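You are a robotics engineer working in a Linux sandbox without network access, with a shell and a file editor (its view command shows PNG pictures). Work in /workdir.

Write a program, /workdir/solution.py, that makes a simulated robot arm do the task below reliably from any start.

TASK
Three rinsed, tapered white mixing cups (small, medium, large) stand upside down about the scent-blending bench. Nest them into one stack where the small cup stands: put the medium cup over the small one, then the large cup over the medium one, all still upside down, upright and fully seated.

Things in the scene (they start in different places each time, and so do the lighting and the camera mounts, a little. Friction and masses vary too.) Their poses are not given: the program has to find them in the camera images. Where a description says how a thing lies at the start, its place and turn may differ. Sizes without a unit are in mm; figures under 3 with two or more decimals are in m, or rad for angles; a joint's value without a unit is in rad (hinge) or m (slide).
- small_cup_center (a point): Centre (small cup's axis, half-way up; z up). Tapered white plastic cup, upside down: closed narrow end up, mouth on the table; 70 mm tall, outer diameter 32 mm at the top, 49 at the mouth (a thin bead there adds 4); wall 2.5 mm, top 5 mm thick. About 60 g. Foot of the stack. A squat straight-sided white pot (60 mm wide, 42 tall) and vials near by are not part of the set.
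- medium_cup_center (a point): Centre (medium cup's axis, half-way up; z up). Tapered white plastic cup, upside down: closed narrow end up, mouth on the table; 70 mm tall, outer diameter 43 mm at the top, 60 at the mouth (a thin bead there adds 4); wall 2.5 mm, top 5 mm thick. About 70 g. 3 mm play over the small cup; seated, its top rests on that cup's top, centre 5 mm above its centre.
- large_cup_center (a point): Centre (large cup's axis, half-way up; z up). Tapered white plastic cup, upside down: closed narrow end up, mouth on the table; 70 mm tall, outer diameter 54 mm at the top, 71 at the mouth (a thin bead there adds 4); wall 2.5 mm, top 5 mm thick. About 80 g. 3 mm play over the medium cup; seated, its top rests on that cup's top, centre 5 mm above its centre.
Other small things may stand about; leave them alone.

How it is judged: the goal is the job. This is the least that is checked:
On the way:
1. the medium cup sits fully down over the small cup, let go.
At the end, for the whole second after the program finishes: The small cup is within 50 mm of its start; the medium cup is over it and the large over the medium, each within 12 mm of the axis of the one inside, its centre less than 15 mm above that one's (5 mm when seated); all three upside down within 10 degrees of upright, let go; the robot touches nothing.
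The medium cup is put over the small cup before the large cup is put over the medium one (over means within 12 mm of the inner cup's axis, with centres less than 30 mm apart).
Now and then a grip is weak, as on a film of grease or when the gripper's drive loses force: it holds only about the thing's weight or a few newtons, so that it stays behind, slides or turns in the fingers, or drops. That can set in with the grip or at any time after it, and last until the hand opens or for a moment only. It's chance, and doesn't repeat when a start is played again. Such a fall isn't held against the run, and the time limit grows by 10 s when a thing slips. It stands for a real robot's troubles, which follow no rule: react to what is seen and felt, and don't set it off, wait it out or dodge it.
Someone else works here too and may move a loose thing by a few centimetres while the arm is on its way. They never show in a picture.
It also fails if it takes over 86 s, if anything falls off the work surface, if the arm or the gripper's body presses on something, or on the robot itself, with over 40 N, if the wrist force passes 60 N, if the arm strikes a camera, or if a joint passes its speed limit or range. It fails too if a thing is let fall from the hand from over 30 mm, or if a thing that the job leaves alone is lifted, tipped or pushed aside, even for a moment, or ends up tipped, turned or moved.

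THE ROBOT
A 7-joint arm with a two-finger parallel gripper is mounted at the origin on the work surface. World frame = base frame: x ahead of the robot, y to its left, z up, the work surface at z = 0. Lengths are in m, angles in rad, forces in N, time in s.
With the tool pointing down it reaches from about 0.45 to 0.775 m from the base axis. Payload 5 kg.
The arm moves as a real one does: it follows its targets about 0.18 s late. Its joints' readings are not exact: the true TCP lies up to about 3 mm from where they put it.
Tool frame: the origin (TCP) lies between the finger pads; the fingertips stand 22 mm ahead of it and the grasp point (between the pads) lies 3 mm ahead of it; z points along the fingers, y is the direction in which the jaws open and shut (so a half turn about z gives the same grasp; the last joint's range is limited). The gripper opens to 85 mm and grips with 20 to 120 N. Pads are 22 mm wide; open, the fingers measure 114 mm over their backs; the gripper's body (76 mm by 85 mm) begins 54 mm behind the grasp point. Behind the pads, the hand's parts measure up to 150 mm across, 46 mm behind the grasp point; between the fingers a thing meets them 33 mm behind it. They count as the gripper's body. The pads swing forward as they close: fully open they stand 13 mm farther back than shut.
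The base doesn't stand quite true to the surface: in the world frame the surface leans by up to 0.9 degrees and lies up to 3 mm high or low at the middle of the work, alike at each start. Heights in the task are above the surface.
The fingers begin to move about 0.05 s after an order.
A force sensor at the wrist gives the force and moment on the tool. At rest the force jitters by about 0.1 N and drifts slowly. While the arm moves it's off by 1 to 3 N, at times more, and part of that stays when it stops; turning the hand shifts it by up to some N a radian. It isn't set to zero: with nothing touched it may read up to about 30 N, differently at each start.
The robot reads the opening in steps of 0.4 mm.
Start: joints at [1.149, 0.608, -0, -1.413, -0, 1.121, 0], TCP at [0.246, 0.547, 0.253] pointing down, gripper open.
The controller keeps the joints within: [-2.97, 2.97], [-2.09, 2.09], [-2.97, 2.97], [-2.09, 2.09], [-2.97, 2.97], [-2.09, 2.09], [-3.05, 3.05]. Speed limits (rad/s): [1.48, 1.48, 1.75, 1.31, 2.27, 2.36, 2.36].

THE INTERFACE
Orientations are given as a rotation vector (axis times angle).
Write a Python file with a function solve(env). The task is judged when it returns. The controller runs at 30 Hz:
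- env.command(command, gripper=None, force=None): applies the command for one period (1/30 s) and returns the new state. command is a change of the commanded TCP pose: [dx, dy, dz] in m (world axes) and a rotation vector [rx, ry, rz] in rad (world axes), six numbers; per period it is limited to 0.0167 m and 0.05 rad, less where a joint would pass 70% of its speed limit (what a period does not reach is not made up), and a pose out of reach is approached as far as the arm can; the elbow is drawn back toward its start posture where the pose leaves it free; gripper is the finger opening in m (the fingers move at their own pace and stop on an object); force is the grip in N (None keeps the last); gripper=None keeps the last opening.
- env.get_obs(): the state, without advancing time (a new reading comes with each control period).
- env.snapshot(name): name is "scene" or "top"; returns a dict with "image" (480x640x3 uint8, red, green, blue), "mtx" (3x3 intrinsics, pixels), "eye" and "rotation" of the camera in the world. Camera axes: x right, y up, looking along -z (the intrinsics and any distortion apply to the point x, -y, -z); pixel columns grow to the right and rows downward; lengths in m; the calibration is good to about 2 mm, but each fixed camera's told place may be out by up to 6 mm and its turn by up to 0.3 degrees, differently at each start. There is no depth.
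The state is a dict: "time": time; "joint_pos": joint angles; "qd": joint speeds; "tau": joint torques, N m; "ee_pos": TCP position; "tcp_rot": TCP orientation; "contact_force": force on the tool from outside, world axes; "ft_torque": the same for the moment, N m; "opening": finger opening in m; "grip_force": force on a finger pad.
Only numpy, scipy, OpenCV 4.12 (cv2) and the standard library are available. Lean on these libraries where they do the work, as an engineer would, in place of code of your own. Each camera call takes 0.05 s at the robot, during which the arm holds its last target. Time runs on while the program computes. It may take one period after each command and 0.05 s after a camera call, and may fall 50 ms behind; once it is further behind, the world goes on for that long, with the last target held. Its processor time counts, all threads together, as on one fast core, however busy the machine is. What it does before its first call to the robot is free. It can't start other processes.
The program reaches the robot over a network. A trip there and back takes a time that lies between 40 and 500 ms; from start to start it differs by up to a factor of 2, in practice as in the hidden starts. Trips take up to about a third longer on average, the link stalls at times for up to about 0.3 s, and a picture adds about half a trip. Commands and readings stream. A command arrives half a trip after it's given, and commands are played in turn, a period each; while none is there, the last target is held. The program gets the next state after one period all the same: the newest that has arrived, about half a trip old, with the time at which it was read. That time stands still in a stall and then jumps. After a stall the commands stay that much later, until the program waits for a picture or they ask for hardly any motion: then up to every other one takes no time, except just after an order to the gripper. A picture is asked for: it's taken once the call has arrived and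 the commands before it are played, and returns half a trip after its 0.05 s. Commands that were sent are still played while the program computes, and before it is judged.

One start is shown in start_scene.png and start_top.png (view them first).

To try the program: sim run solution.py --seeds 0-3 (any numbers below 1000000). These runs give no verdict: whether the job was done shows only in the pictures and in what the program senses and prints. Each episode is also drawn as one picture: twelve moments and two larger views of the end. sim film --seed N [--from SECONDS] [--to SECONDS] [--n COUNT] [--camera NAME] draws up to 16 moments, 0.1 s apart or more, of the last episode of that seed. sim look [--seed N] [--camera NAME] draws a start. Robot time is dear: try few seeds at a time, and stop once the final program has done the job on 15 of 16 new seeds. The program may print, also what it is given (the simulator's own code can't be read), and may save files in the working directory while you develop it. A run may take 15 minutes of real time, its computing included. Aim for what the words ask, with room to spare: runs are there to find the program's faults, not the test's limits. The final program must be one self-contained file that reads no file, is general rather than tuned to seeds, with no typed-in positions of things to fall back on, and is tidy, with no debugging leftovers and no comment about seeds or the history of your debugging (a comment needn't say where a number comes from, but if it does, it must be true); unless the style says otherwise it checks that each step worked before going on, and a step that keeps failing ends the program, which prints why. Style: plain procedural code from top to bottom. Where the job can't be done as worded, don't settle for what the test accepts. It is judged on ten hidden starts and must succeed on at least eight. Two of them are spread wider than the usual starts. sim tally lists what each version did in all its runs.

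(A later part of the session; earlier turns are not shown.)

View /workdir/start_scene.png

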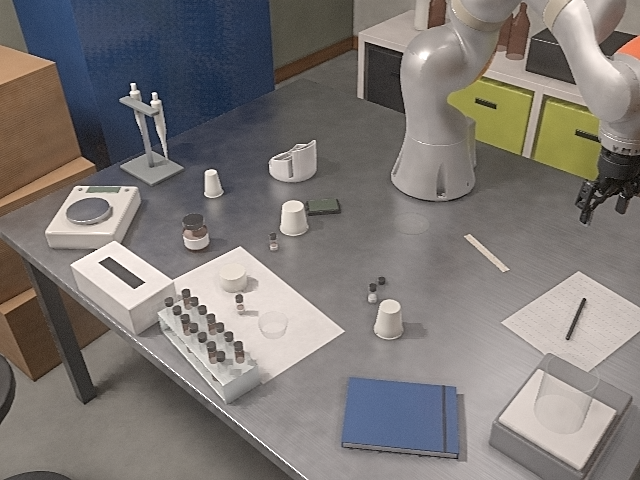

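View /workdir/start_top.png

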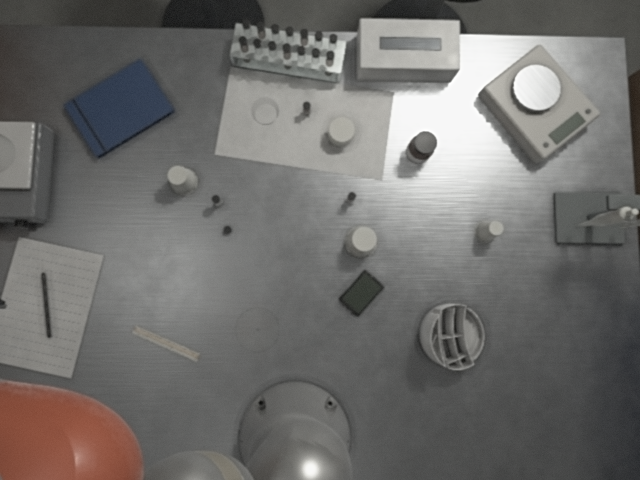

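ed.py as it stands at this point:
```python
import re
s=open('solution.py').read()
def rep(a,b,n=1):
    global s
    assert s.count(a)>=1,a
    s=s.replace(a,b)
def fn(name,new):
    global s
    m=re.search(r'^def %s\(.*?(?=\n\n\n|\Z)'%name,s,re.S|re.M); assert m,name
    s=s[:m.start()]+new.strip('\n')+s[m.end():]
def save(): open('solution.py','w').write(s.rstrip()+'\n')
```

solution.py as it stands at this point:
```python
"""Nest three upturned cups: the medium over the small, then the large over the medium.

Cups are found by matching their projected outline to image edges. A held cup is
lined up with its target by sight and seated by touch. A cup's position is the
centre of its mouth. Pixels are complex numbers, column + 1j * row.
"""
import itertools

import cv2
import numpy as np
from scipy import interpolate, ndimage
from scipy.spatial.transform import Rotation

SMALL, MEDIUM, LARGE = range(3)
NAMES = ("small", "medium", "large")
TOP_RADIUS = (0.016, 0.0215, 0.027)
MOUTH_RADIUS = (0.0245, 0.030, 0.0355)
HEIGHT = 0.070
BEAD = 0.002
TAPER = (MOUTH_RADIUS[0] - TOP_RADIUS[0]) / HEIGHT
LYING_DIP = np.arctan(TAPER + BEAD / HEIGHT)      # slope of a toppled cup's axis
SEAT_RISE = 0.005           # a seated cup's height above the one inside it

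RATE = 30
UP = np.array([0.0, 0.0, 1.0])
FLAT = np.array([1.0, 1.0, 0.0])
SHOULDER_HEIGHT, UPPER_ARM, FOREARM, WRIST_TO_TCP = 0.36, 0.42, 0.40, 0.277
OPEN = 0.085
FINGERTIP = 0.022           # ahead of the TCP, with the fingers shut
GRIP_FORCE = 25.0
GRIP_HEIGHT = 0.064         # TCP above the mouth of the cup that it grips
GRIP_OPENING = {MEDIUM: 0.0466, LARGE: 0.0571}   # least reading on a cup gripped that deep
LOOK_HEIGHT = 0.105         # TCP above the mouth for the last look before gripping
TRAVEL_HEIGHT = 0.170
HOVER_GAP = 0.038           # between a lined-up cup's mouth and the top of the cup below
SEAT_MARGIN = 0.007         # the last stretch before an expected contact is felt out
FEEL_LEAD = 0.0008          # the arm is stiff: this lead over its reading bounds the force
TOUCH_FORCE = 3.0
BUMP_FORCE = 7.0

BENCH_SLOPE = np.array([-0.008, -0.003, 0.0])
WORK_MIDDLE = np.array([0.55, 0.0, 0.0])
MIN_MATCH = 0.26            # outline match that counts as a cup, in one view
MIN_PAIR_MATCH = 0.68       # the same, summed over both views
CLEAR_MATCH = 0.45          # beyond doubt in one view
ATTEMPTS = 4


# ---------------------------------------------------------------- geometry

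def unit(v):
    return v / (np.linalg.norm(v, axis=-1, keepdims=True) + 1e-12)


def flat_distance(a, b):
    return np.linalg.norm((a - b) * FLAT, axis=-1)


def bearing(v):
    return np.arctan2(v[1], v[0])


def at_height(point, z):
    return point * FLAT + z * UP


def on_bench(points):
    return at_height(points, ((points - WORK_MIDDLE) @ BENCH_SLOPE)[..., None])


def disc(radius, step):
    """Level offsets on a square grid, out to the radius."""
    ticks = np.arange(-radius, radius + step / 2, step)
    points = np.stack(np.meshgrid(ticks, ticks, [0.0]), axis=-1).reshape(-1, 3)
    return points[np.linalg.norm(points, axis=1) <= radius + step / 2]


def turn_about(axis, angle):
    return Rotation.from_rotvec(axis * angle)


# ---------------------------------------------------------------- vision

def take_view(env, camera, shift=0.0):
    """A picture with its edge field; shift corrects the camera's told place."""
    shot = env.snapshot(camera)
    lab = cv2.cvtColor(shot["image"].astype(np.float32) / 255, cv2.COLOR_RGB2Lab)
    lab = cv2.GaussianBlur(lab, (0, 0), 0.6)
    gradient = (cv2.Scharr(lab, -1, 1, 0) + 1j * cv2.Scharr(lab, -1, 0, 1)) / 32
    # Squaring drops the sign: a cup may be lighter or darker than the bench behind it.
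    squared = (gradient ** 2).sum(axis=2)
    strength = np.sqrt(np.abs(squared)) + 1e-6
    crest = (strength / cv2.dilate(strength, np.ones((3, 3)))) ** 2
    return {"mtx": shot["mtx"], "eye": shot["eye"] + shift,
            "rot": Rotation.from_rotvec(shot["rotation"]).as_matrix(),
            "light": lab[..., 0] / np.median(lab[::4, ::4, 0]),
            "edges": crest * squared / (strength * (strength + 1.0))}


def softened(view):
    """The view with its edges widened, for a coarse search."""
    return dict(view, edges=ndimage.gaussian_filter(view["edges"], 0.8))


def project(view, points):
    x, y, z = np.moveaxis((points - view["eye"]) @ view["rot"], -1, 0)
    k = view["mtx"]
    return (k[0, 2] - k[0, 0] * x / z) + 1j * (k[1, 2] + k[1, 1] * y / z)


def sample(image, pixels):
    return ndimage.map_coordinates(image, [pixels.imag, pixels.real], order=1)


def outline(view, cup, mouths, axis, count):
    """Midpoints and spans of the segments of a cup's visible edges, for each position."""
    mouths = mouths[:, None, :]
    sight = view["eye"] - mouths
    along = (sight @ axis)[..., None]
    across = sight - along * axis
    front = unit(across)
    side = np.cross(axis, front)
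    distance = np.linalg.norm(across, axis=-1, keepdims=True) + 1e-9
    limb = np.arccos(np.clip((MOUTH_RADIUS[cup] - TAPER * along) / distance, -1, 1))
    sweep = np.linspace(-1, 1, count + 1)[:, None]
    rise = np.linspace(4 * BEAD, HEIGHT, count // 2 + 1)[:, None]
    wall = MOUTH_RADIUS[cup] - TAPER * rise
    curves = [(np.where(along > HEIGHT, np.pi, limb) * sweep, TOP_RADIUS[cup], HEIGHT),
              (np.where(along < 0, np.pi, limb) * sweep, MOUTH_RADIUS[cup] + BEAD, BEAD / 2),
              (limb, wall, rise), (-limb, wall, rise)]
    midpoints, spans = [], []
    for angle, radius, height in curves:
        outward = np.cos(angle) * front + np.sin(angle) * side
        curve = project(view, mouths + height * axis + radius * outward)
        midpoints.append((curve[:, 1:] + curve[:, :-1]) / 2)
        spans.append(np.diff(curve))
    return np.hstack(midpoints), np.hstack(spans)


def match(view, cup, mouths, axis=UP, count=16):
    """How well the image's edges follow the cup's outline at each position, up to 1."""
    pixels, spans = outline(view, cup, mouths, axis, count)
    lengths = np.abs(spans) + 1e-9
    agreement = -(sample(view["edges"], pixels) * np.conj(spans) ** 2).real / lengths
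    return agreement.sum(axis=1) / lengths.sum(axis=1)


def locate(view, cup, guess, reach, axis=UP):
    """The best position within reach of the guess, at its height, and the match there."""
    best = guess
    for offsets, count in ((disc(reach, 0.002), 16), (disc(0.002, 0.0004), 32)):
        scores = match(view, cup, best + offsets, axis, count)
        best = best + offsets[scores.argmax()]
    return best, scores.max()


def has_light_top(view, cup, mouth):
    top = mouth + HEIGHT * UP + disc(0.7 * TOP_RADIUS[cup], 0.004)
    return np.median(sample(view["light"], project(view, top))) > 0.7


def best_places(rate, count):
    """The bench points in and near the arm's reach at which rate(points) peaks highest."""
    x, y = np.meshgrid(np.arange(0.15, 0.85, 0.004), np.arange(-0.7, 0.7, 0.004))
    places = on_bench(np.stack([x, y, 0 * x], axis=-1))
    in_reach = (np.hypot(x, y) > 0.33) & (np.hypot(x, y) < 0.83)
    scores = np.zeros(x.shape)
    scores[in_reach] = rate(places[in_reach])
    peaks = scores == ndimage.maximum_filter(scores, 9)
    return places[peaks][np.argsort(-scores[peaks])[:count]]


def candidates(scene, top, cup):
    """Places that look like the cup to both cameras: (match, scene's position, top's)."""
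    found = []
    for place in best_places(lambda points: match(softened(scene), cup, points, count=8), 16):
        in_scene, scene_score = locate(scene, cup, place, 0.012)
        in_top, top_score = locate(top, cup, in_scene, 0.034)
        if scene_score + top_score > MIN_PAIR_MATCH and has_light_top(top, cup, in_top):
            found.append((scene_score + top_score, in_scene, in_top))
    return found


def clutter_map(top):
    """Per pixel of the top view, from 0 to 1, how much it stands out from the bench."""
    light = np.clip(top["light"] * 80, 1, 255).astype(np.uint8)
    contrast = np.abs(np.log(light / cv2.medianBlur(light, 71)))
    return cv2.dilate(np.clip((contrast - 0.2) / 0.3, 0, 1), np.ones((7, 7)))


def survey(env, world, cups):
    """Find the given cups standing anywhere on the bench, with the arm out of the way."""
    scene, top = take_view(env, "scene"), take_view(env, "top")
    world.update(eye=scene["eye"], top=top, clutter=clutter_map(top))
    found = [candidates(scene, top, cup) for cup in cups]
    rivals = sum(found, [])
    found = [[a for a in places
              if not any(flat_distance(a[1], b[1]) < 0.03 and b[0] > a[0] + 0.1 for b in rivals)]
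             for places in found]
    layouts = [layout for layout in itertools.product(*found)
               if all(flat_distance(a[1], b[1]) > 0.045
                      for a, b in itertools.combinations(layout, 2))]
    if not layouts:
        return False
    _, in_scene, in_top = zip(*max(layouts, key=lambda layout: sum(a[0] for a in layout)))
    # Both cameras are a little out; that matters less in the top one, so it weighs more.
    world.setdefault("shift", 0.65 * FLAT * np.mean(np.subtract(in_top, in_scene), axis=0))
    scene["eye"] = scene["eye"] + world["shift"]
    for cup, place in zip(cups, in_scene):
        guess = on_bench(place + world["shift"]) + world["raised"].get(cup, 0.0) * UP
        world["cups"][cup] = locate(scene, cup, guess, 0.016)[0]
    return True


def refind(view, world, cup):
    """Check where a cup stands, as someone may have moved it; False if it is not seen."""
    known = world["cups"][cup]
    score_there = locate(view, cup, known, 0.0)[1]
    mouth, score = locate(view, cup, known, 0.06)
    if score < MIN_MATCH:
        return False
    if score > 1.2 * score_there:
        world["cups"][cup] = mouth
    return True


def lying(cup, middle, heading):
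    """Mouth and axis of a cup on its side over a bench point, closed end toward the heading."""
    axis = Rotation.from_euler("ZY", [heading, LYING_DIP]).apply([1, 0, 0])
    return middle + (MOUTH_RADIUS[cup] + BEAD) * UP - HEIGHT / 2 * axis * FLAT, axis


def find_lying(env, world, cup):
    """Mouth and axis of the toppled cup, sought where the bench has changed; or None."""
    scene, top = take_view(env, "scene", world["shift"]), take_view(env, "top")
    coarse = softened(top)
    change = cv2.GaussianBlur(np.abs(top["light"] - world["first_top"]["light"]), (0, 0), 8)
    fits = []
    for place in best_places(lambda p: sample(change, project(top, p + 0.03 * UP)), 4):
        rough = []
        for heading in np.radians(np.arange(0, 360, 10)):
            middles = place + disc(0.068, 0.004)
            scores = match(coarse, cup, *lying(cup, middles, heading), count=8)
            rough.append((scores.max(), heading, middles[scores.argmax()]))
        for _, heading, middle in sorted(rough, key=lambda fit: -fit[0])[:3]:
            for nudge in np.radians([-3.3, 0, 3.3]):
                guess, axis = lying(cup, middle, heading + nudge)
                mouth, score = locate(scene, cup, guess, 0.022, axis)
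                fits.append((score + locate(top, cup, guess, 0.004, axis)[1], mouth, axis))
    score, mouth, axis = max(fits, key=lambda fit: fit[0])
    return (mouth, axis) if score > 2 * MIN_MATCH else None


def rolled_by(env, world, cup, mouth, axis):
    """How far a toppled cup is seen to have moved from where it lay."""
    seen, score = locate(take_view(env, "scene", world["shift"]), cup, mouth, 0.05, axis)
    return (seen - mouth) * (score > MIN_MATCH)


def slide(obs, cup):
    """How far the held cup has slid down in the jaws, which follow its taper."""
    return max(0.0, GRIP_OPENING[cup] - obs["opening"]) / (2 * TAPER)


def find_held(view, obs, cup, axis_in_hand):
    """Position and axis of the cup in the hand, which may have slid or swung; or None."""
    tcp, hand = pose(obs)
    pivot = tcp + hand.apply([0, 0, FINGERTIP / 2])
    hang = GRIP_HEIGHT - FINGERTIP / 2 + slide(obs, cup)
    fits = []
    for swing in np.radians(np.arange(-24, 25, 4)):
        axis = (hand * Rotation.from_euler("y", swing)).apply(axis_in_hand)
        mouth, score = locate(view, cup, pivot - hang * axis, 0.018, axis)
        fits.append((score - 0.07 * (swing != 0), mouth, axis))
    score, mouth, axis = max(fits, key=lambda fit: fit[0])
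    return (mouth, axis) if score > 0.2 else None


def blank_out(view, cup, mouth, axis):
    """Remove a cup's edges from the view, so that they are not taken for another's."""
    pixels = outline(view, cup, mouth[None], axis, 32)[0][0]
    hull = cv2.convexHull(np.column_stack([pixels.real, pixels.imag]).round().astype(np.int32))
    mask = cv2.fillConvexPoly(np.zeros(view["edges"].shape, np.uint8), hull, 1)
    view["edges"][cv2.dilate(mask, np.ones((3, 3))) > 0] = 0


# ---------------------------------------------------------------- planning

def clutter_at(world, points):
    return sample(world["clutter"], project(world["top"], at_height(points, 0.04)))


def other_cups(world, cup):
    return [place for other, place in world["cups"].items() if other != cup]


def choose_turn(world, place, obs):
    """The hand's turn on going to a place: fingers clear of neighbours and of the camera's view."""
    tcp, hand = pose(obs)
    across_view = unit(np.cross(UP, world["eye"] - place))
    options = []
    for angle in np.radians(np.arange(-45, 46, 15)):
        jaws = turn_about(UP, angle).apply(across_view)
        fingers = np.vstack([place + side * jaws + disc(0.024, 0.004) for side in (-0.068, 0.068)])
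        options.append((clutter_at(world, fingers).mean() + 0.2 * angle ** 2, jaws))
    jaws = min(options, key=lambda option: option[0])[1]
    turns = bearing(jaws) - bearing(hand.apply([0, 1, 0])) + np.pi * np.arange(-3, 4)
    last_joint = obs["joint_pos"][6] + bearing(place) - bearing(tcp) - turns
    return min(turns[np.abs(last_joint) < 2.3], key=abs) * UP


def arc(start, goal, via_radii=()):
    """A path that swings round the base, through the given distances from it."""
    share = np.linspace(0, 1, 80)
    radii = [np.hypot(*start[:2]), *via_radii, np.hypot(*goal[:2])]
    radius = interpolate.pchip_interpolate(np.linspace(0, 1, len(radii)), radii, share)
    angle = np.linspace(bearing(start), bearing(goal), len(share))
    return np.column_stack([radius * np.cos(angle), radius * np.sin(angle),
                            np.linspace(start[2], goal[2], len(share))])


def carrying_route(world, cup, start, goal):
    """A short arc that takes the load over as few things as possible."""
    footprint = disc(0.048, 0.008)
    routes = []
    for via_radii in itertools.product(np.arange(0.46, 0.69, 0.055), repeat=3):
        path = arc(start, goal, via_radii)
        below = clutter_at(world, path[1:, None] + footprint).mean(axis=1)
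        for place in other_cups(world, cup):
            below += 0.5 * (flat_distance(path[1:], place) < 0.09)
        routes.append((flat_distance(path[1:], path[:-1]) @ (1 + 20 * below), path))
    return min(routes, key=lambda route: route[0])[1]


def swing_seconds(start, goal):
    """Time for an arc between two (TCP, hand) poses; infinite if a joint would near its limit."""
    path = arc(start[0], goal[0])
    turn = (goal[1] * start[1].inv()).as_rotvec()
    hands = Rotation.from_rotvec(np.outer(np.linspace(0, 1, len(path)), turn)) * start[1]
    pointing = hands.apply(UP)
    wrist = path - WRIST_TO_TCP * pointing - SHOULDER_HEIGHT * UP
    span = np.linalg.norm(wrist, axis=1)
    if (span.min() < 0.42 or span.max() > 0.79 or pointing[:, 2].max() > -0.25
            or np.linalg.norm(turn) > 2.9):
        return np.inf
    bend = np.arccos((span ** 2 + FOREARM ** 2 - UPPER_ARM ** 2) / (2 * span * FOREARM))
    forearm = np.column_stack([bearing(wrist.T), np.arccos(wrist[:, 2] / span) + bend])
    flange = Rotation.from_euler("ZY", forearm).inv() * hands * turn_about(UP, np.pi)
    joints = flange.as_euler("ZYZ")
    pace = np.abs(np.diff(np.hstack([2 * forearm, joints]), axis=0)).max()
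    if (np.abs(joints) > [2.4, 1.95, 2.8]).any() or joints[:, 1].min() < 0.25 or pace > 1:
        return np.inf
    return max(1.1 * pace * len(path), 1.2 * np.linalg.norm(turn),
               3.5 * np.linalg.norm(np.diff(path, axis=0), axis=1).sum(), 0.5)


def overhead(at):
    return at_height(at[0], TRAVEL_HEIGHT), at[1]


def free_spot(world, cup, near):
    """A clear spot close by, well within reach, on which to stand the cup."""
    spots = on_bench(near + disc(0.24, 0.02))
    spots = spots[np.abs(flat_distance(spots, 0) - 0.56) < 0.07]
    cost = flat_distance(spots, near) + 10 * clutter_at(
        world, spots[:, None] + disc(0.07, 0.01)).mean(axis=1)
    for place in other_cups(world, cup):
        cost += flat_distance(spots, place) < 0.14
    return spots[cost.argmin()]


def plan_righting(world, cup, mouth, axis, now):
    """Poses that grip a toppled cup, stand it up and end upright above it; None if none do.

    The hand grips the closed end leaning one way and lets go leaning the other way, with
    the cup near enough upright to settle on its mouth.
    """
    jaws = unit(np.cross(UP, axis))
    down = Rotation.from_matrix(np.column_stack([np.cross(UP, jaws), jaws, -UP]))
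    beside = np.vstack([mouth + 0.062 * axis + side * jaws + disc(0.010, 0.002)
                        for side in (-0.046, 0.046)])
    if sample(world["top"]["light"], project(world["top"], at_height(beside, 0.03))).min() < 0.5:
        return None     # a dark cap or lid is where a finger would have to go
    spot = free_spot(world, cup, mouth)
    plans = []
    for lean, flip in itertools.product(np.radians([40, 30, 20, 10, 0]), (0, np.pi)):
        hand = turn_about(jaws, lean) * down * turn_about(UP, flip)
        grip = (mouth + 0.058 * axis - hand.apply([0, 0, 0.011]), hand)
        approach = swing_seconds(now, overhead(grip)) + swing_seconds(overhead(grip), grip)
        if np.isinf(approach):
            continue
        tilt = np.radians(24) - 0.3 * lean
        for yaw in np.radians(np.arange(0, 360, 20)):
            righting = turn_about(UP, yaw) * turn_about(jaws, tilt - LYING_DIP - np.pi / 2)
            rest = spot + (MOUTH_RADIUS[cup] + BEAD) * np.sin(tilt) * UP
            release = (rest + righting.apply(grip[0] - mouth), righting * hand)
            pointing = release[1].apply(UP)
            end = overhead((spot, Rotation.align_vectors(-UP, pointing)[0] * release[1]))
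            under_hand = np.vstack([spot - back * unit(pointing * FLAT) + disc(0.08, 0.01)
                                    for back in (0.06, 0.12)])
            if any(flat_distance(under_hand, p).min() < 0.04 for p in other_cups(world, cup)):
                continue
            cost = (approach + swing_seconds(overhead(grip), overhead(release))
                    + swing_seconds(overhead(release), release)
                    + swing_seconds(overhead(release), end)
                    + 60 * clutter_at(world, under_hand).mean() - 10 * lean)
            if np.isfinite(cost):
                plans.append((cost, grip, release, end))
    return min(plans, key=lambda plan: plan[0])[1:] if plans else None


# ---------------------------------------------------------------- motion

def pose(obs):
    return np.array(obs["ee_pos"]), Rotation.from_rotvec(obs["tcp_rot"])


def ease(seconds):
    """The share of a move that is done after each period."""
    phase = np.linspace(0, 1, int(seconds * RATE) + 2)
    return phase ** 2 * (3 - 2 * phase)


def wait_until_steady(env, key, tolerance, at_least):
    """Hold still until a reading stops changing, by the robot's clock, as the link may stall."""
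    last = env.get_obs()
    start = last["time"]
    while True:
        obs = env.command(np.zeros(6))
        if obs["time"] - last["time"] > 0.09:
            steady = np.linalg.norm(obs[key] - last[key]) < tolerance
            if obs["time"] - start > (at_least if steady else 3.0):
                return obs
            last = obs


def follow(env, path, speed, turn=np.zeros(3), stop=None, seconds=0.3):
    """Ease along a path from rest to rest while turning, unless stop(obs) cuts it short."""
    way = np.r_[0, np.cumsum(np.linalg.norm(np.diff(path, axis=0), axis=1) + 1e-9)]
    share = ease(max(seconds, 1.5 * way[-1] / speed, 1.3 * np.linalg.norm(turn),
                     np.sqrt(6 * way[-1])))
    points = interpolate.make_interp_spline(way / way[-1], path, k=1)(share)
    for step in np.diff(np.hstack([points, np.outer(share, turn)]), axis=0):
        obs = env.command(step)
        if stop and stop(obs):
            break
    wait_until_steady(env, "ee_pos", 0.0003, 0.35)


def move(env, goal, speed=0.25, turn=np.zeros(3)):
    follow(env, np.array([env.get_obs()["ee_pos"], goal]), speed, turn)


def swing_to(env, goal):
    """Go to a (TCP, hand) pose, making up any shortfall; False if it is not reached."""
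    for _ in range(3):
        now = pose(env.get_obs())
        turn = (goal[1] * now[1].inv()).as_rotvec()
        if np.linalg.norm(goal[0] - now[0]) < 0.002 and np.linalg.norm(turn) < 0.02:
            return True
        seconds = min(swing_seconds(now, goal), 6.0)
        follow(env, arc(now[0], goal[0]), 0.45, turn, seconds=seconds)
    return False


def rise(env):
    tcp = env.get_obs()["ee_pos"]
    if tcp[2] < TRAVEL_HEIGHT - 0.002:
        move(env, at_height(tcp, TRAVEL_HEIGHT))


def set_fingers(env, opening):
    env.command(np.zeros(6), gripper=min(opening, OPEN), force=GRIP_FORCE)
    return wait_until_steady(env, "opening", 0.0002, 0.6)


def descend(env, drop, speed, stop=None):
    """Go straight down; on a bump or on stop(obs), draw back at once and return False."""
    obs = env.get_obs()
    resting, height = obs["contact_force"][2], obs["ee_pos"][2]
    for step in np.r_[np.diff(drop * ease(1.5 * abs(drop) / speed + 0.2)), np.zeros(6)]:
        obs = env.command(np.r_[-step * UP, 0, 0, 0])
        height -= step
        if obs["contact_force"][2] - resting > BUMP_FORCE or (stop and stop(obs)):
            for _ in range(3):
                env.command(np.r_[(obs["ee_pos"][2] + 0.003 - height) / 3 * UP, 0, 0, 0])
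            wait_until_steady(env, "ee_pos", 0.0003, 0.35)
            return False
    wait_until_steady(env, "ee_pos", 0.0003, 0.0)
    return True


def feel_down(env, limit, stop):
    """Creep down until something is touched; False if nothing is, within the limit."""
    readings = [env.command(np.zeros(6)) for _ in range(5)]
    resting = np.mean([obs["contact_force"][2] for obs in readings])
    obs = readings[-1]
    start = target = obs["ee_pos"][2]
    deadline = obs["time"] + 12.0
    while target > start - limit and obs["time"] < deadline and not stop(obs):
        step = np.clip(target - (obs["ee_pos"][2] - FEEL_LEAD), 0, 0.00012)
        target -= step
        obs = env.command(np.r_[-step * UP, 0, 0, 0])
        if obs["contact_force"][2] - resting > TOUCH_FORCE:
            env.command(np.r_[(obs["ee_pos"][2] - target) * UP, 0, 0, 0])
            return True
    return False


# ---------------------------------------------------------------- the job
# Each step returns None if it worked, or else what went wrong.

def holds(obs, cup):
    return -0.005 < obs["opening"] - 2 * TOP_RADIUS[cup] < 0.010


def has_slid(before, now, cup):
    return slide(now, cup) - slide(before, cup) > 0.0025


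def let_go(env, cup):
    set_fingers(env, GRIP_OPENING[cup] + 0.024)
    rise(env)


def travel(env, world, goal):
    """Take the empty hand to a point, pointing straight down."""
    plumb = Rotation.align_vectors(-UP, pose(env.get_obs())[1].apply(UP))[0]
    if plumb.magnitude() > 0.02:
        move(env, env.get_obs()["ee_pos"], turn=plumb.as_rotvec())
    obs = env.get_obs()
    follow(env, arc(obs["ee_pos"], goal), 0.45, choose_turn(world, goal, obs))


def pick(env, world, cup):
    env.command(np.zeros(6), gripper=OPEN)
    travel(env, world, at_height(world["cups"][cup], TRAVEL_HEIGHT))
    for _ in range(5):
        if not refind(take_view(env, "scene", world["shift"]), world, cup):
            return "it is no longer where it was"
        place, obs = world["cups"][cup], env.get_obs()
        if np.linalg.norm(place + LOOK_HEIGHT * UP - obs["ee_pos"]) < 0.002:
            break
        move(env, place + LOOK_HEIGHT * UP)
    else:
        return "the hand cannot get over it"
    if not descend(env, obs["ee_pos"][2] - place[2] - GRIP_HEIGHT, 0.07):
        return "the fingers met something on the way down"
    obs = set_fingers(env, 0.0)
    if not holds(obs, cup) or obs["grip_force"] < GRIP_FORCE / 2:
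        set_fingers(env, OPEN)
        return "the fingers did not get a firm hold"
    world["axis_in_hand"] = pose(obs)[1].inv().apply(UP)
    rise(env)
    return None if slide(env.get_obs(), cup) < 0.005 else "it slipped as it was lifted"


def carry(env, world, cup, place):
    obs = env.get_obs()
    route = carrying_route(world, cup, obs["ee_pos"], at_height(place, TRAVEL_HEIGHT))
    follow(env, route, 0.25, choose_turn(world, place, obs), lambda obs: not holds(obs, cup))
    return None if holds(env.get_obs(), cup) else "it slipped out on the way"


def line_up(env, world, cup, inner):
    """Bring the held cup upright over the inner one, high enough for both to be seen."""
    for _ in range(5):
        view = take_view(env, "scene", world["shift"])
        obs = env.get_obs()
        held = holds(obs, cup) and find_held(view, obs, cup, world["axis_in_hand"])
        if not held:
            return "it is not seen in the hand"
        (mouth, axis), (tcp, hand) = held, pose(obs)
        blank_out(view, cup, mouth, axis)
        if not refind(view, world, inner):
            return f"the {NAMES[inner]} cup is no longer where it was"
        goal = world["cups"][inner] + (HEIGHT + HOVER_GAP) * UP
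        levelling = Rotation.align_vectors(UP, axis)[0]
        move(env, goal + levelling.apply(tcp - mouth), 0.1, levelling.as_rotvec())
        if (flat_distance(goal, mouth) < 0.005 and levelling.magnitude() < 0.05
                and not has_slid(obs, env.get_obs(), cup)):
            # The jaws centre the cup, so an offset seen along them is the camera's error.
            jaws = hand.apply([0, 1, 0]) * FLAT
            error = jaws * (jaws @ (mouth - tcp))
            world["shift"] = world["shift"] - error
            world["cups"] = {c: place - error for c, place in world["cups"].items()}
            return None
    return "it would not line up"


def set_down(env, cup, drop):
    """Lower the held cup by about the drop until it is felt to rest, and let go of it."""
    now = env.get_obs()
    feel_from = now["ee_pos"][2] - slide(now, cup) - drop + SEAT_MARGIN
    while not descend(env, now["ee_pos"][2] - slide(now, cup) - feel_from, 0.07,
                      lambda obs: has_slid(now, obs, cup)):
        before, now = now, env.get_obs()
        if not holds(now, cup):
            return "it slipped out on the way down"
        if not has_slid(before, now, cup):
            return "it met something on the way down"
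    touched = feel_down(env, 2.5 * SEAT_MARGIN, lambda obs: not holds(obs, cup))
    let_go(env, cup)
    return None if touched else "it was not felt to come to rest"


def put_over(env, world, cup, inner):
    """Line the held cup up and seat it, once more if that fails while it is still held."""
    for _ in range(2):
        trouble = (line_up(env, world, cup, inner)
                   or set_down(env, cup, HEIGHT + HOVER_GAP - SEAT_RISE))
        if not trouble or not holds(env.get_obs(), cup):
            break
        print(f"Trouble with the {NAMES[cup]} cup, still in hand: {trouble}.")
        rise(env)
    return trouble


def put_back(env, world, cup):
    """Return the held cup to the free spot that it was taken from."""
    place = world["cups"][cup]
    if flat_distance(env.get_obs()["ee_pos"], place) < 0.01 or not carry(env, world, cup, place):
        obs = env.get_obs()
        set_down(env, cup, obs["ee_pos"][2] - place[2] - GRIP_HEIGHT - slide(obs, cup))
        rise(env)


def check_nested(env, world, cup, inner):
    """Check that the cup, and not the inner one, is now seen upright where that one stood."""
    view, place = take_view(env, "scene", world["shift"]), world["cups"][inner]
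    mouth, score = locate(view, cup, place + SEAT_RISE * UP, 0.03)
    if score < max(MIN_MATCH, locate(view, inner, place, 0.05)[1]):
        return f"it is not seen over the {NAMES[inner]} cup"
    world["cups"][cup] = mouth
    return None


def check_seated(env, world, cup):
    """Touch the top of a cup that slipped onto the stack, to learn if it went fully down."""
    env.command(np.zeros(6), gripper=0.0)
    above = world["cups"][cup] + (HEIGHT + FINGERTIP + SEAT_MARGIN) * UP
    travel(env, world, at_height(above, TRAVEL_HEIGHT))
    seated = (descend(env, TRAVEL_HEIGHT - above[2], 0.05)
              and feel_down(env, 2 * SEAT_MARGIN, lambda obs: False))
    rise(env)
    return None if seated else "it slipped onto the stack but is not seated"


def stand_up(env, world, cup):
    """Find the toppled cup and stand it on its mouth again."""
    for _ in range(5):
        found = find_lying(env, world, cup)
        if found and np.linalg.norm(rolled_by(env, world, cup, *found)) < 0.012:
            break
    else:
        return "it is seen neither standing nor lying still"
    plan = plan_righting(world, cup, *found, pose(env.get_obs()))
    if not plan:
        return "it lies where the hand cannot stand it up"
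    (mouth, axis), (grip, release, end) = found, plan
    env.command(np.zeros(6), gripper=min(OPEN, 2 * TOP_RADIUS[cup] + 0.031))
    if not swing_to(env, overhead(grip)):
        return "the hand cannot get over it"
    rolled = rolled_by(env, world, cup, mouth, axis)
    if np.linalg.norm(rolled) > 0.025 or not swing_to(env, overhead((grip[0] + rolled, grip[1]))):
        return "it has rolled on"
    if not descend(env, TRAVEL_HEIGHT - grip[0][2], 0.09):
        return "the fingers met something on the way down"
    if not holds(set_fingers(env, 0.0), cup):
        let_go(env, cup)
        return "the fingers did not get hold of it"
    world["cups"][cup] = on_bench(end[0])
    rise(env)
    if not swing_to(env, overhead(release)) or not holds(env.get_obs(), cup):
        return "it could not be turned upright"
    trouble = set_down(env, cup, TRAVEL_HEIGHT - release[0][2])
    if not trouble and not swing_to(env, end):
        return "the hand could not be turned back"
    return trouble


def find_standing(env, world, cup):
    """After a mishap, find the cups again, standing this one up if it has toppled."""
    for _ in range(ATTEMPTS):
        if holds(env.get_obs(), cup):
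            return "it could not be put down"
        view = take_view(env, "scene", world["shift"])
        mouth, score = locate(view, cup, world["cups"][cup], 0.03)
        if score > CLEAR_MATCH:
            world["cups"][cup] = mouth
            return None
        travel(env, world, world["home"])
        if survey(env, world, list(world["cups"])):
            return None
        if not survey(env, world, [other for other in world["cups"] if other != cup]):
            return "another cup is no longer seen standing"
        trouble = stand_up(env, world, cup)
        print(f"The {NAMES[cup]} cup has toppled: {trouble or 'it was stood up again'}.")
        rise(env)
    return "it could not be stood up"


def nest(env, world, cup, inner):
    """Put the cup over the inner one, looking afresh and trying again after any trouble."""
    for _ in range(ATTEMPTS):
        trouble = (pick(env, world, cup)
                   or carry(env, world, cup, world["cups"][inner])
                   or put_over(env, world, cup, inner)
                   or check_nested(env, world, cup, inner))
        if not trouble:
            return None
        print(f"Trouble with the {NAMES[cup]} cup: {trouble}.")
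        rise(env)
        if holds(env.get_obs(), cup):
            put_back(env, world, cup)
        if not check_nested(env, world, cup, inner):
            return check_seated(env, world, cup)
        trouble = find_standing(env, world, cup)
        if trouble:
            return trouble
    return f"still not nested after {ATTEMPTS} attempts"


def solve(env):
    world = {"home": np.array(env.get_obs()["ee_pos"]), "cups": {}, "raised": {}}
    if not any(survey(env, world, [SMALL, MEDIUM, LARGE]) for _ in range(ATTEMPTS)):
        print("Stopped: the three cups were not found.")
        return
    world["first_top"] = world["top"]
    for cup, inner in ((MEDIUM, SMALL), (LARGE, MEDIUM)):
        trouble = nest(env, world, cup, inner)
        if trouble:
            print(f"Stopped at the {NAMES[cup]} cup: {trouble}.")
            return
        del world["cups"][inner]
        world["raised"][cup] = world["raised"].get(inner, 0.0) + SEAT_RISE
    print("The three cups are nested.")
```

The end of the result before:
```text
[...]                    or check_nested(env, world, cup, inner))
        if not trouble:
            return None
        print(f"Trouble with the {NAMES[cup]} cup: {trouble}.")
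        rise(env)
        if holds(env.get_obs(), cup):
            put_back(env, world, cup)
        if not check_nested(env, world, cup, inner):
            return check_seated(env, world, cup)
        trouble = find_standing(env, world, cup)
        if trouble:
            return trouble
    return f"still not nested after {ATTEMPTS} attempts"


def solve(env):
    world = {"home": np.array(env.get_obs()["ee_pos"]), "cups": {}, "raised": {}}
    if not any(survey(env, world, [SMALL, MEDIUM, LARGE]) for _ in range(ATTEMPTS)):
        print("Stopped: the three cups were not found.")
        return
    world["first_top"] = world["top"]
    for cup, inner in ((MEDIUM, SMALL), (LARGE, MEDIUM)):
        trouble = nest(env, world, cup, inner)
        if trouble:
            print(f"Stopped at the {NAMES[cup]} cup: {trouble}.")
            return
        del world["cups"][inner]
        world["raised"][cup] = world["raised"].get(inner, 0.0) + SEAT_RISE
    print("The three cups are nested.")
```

```bash
cd /workdir; python3 -c "
import pickle,cv2,numpy as np
s,log,ev=pickle.load(open('data/r_36186.pkl','rb')); cv2.imwrite('o.png',np.hstack([x[2]['image'][...,::-1] for x in s[-2:]]))"
cat > e6.py <<'E'
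from ed import *
rep('''        move(env, place + LOOK_HEIGHT * UP)
''','''        if flat_distance(place, obs["ee_pos"]) > 0.02:
            travel(env, world, at_height(place, obs["ee_pos"][2]))
        move(env, place + LOOK_HEIGHT * UP, turn=aim(env.get_obs(), reaching_direction(place)))
''')
rep('''    plumb = Rotation.align_vectors(-UP, pose(env.get_obs())[1].apply(UP))[0]
    if plumb.magnitude() > 0.02:
        move(env, env.get_obs()["ee_pos"], turn=plumb.as_rotvec())
''','''    plumb = aim(env.get_obs(), -UP)
    if np.linalg.norm(plumb) > 0.02:
        move(env, env.get_obs()["ee_pos"], turn=plumb)
''')
rep('def ease(','''def aim(obs, direction):
    """The least turn that points the fingers in a direction."""
    return Rotation.align_vectors(direction, pose(obs)[1].apply(UP))[0].as_rotvec()


def ease(''')
rep('def arc(','''def reaching_direction(place):
    """Straight down, or slanting inward where the wrist cannot come so near the base."""
    shortfall = max(0.0, NEAREST_WRIST - flat_distance(place, 0))
    return -unit(WRIST_TO_TCP * UP + shortfall * unit(place * FLAT))


def arc(''')
rep('span.min() < 0.42 or span.max() > 0.79 or pointing[:, 2].max() > -0.25\n            or','span.min() < NEAREST_WRIST or span.max() > FARTHEST_WRIST\n            or pointing[:, 2].max() > -0.25 or')
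rep('OPEN = 0.085\n','NEAREST_WRIST, FARTHEST_WRIST = 0.422, 0.79       # from the shoulder\nOPEN = 0.085\n')
rep('0.0003, 0.0)','0.0003, 0.15)')
rep('-0.003, 0.0])\n','-0.003, 0.0])     # measured; the same at every start\n')
rep('def best_places(rate, count)','def best_places(score_at, count)');rep('which rate(points)','which score_at(points)');rep('= rate(places','= score_at(places')
rep('''    for _ in range(5):
        found = find_lying''','''    for _ in range(2):
        found = find_lying''')
rep('''has toppled: {trouble or 'it was stood up again'}''','''was not seen standing: {trouble or 'it was stood up'}''')
rep("it is seen neither standing nor lying still","it is not seen lying still either")
save()
E
python3 e6.py; cat > near.txt <<'E'
_n=nest
def nest(env,world,cup,inner):
    if cup==MEDIUM:
        pick(env,world,cup); p=world['cups'][cup]; world['cups'][cup]=on_bench(unit(p*FLAT)*.43); put_back(env,world,cup)
        globals()['NEAREST_WRIST']=.465
    return _n(env,world,cup,inner)
E
cat solution.py near.txt trace.txt > devnear.py; sim run devnear.py --seeds 4; sed 's/array//g' data/r_23268.txt | cut -c1-190 | head -28
```

View /workdir/o.png

```text
seed 4: ran (56.82 s, 1.61 s of it while the program computed)
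  peaks (forces smoothed over 0.04 s; joint_speed as a share of its limit): {'wrist_N': 13.32, 'joint_speed': 0.59}
  printed:
    The three cups are nested.
    tag 23268 [' -0.1', ' 6.9', ' 6.4']
seed 4 drawn, picture: /workdir/pics/film_36_4.png
1 run
1.6 survey -> True tcp[0.2456 0.5474 0.2533] op 0.0854 ({0: ([ 0.6   , -0.2828,  0.0004]), 1: ([ 0.4328, -0.0396,  0.0011]), 2: ([ 0.624 ,  0.2508, -0.0013])}, ([0.0016, 0.0024, 0.    ]))
4.6 refind -> True tcp[ 0.4328 -0.0396  0.17  ] op 0.0851 (1, ([ 0.4328, -0.0396,  0.0011]), ([0.4163]))
6.0 refind -> True tcp[ 0.4328 -0.0396  0.1061] op 0.0851 (1, ([ 0.4328, -0.0396,  0.0011]), ([0.4206]))
8.3 set_fingers ->  tcp[ 0.4329 -0.0396  0.0652] op 0.0467 24.4
9.7 pick -> it slipped as it was lifted tcp[ 0.4328 -0.0396  0.1698] op 0.0000 
12.5 feel_down -> False tcp[ 0.4328 -0.0396  0.264 ] op 0.0000 FELT -0.1
13.4 set_fingers ->  tcp[ 0.4328 -0.0396  0.264 ] op 0.0707 0.0
13.4 set_down -> it was not felt to come to rest tcp[ 0.4328 -0.0396  0.264 ] op 0.0707 
13.4 put_back -> None tcp[ 0.4328 -0.0396  0.264 ] op 0.0707 
15.0 refind -> True tcp[ 0.4282 -0.0392  0.17  ] op 0.0851 (1, ([ 0.4582, -0.0108,  0.0011]), ([0.3936]))
17.6 refind -> True tcp[ 0.4582 -0.0107  0.1061] op 0.0851 (1, ([ 0.4582, -0.0108,  0.0011]), ([0.393]))
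19.9 set_fingers ->  tcp[ 0.4583 -0.0108  0.0653] op 0.0474 24.0
21.2 pick -> None tcp[ 0.4582 -0.0107  0.1696] op 0.0474 
24.2 carry -> None tcp[ 0.5999 -0.2827  0.1701] op 0.0474 
24.5 find_held -> (([ 0.6029, -0.2835,  0.1061]), ([ 0.0003, -0.0001,  1.    ])) tcp[ 0.5999 -0.2828  0.1701] op 0.0474 
24.5 refind -> True tcp[ 0.5999 -0.2828  0.1701] op 0.0474 (0, ([ 0.6   , -0.2828,  0.0004]), ([0.5366]))
25.2 line_up -> None tcp[ 0.5971 -0.2821  0.1724] op 0.0474 
31.0 feel_down -> True tcp[ 0.5971 -0.2821  0.0697] op 0.0474 FELT 6.9
31.8 set_fingers ->  tcp[ 0.597  -0.2821  0.0698] op 0.0707 0.0
33.1 set_down -> None tcp[ 0.597  -0.2821  0.1699] op 0.0707 
33.3 check_nested -> None tcp[ 0.597  -0.2821  0.17  ] op 0.0707 ({0: ([ 0.5992, -0.2811,  0.0004]), 1: ([ 0.5984, -0.2811,  0.0054]), 2: ([ 0.6232,  0.2525, -0.0013])}, ([0.0008, 0.0041, 0.
36.8 refind -> True tcp[0.6232 0.2526 0.17  ] op 0.0851 (2, ([ 0.6232,  0.2525, -0.0013]), ([0.4149]))
38.6 refind -> True tcp[0.6232 0.2525 0.1037] op 0.0851 (2, ([ 0.6232,  0.2525, -0.0013]), ([0.3953]))
41.0 set_fingers ->  tcp[0.6233 0.2526 0.063 ] op 0.0571 25.1
42.4 pick -> None tcp[0.6231 0.2525 0.1696] op 0.0571 
46.3 carry -> None tcp[ 0.5984 -0.281   0.17  ] op 0.0571 
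46.6 find_held -> (([ 0.5963, -0.2814,  0.106 ]), ([0.0004, 0.0001, 1.    ])) tcp[ 0.5984 -0.281   0.17  ] op 0.0571 
46.6 refind -> True tcp[ 0.5984 -0.281   0.17  ] op 0.0571 (1, ([ 0.5984, -0.2811,  0.0054]), ([0.4164]))
```

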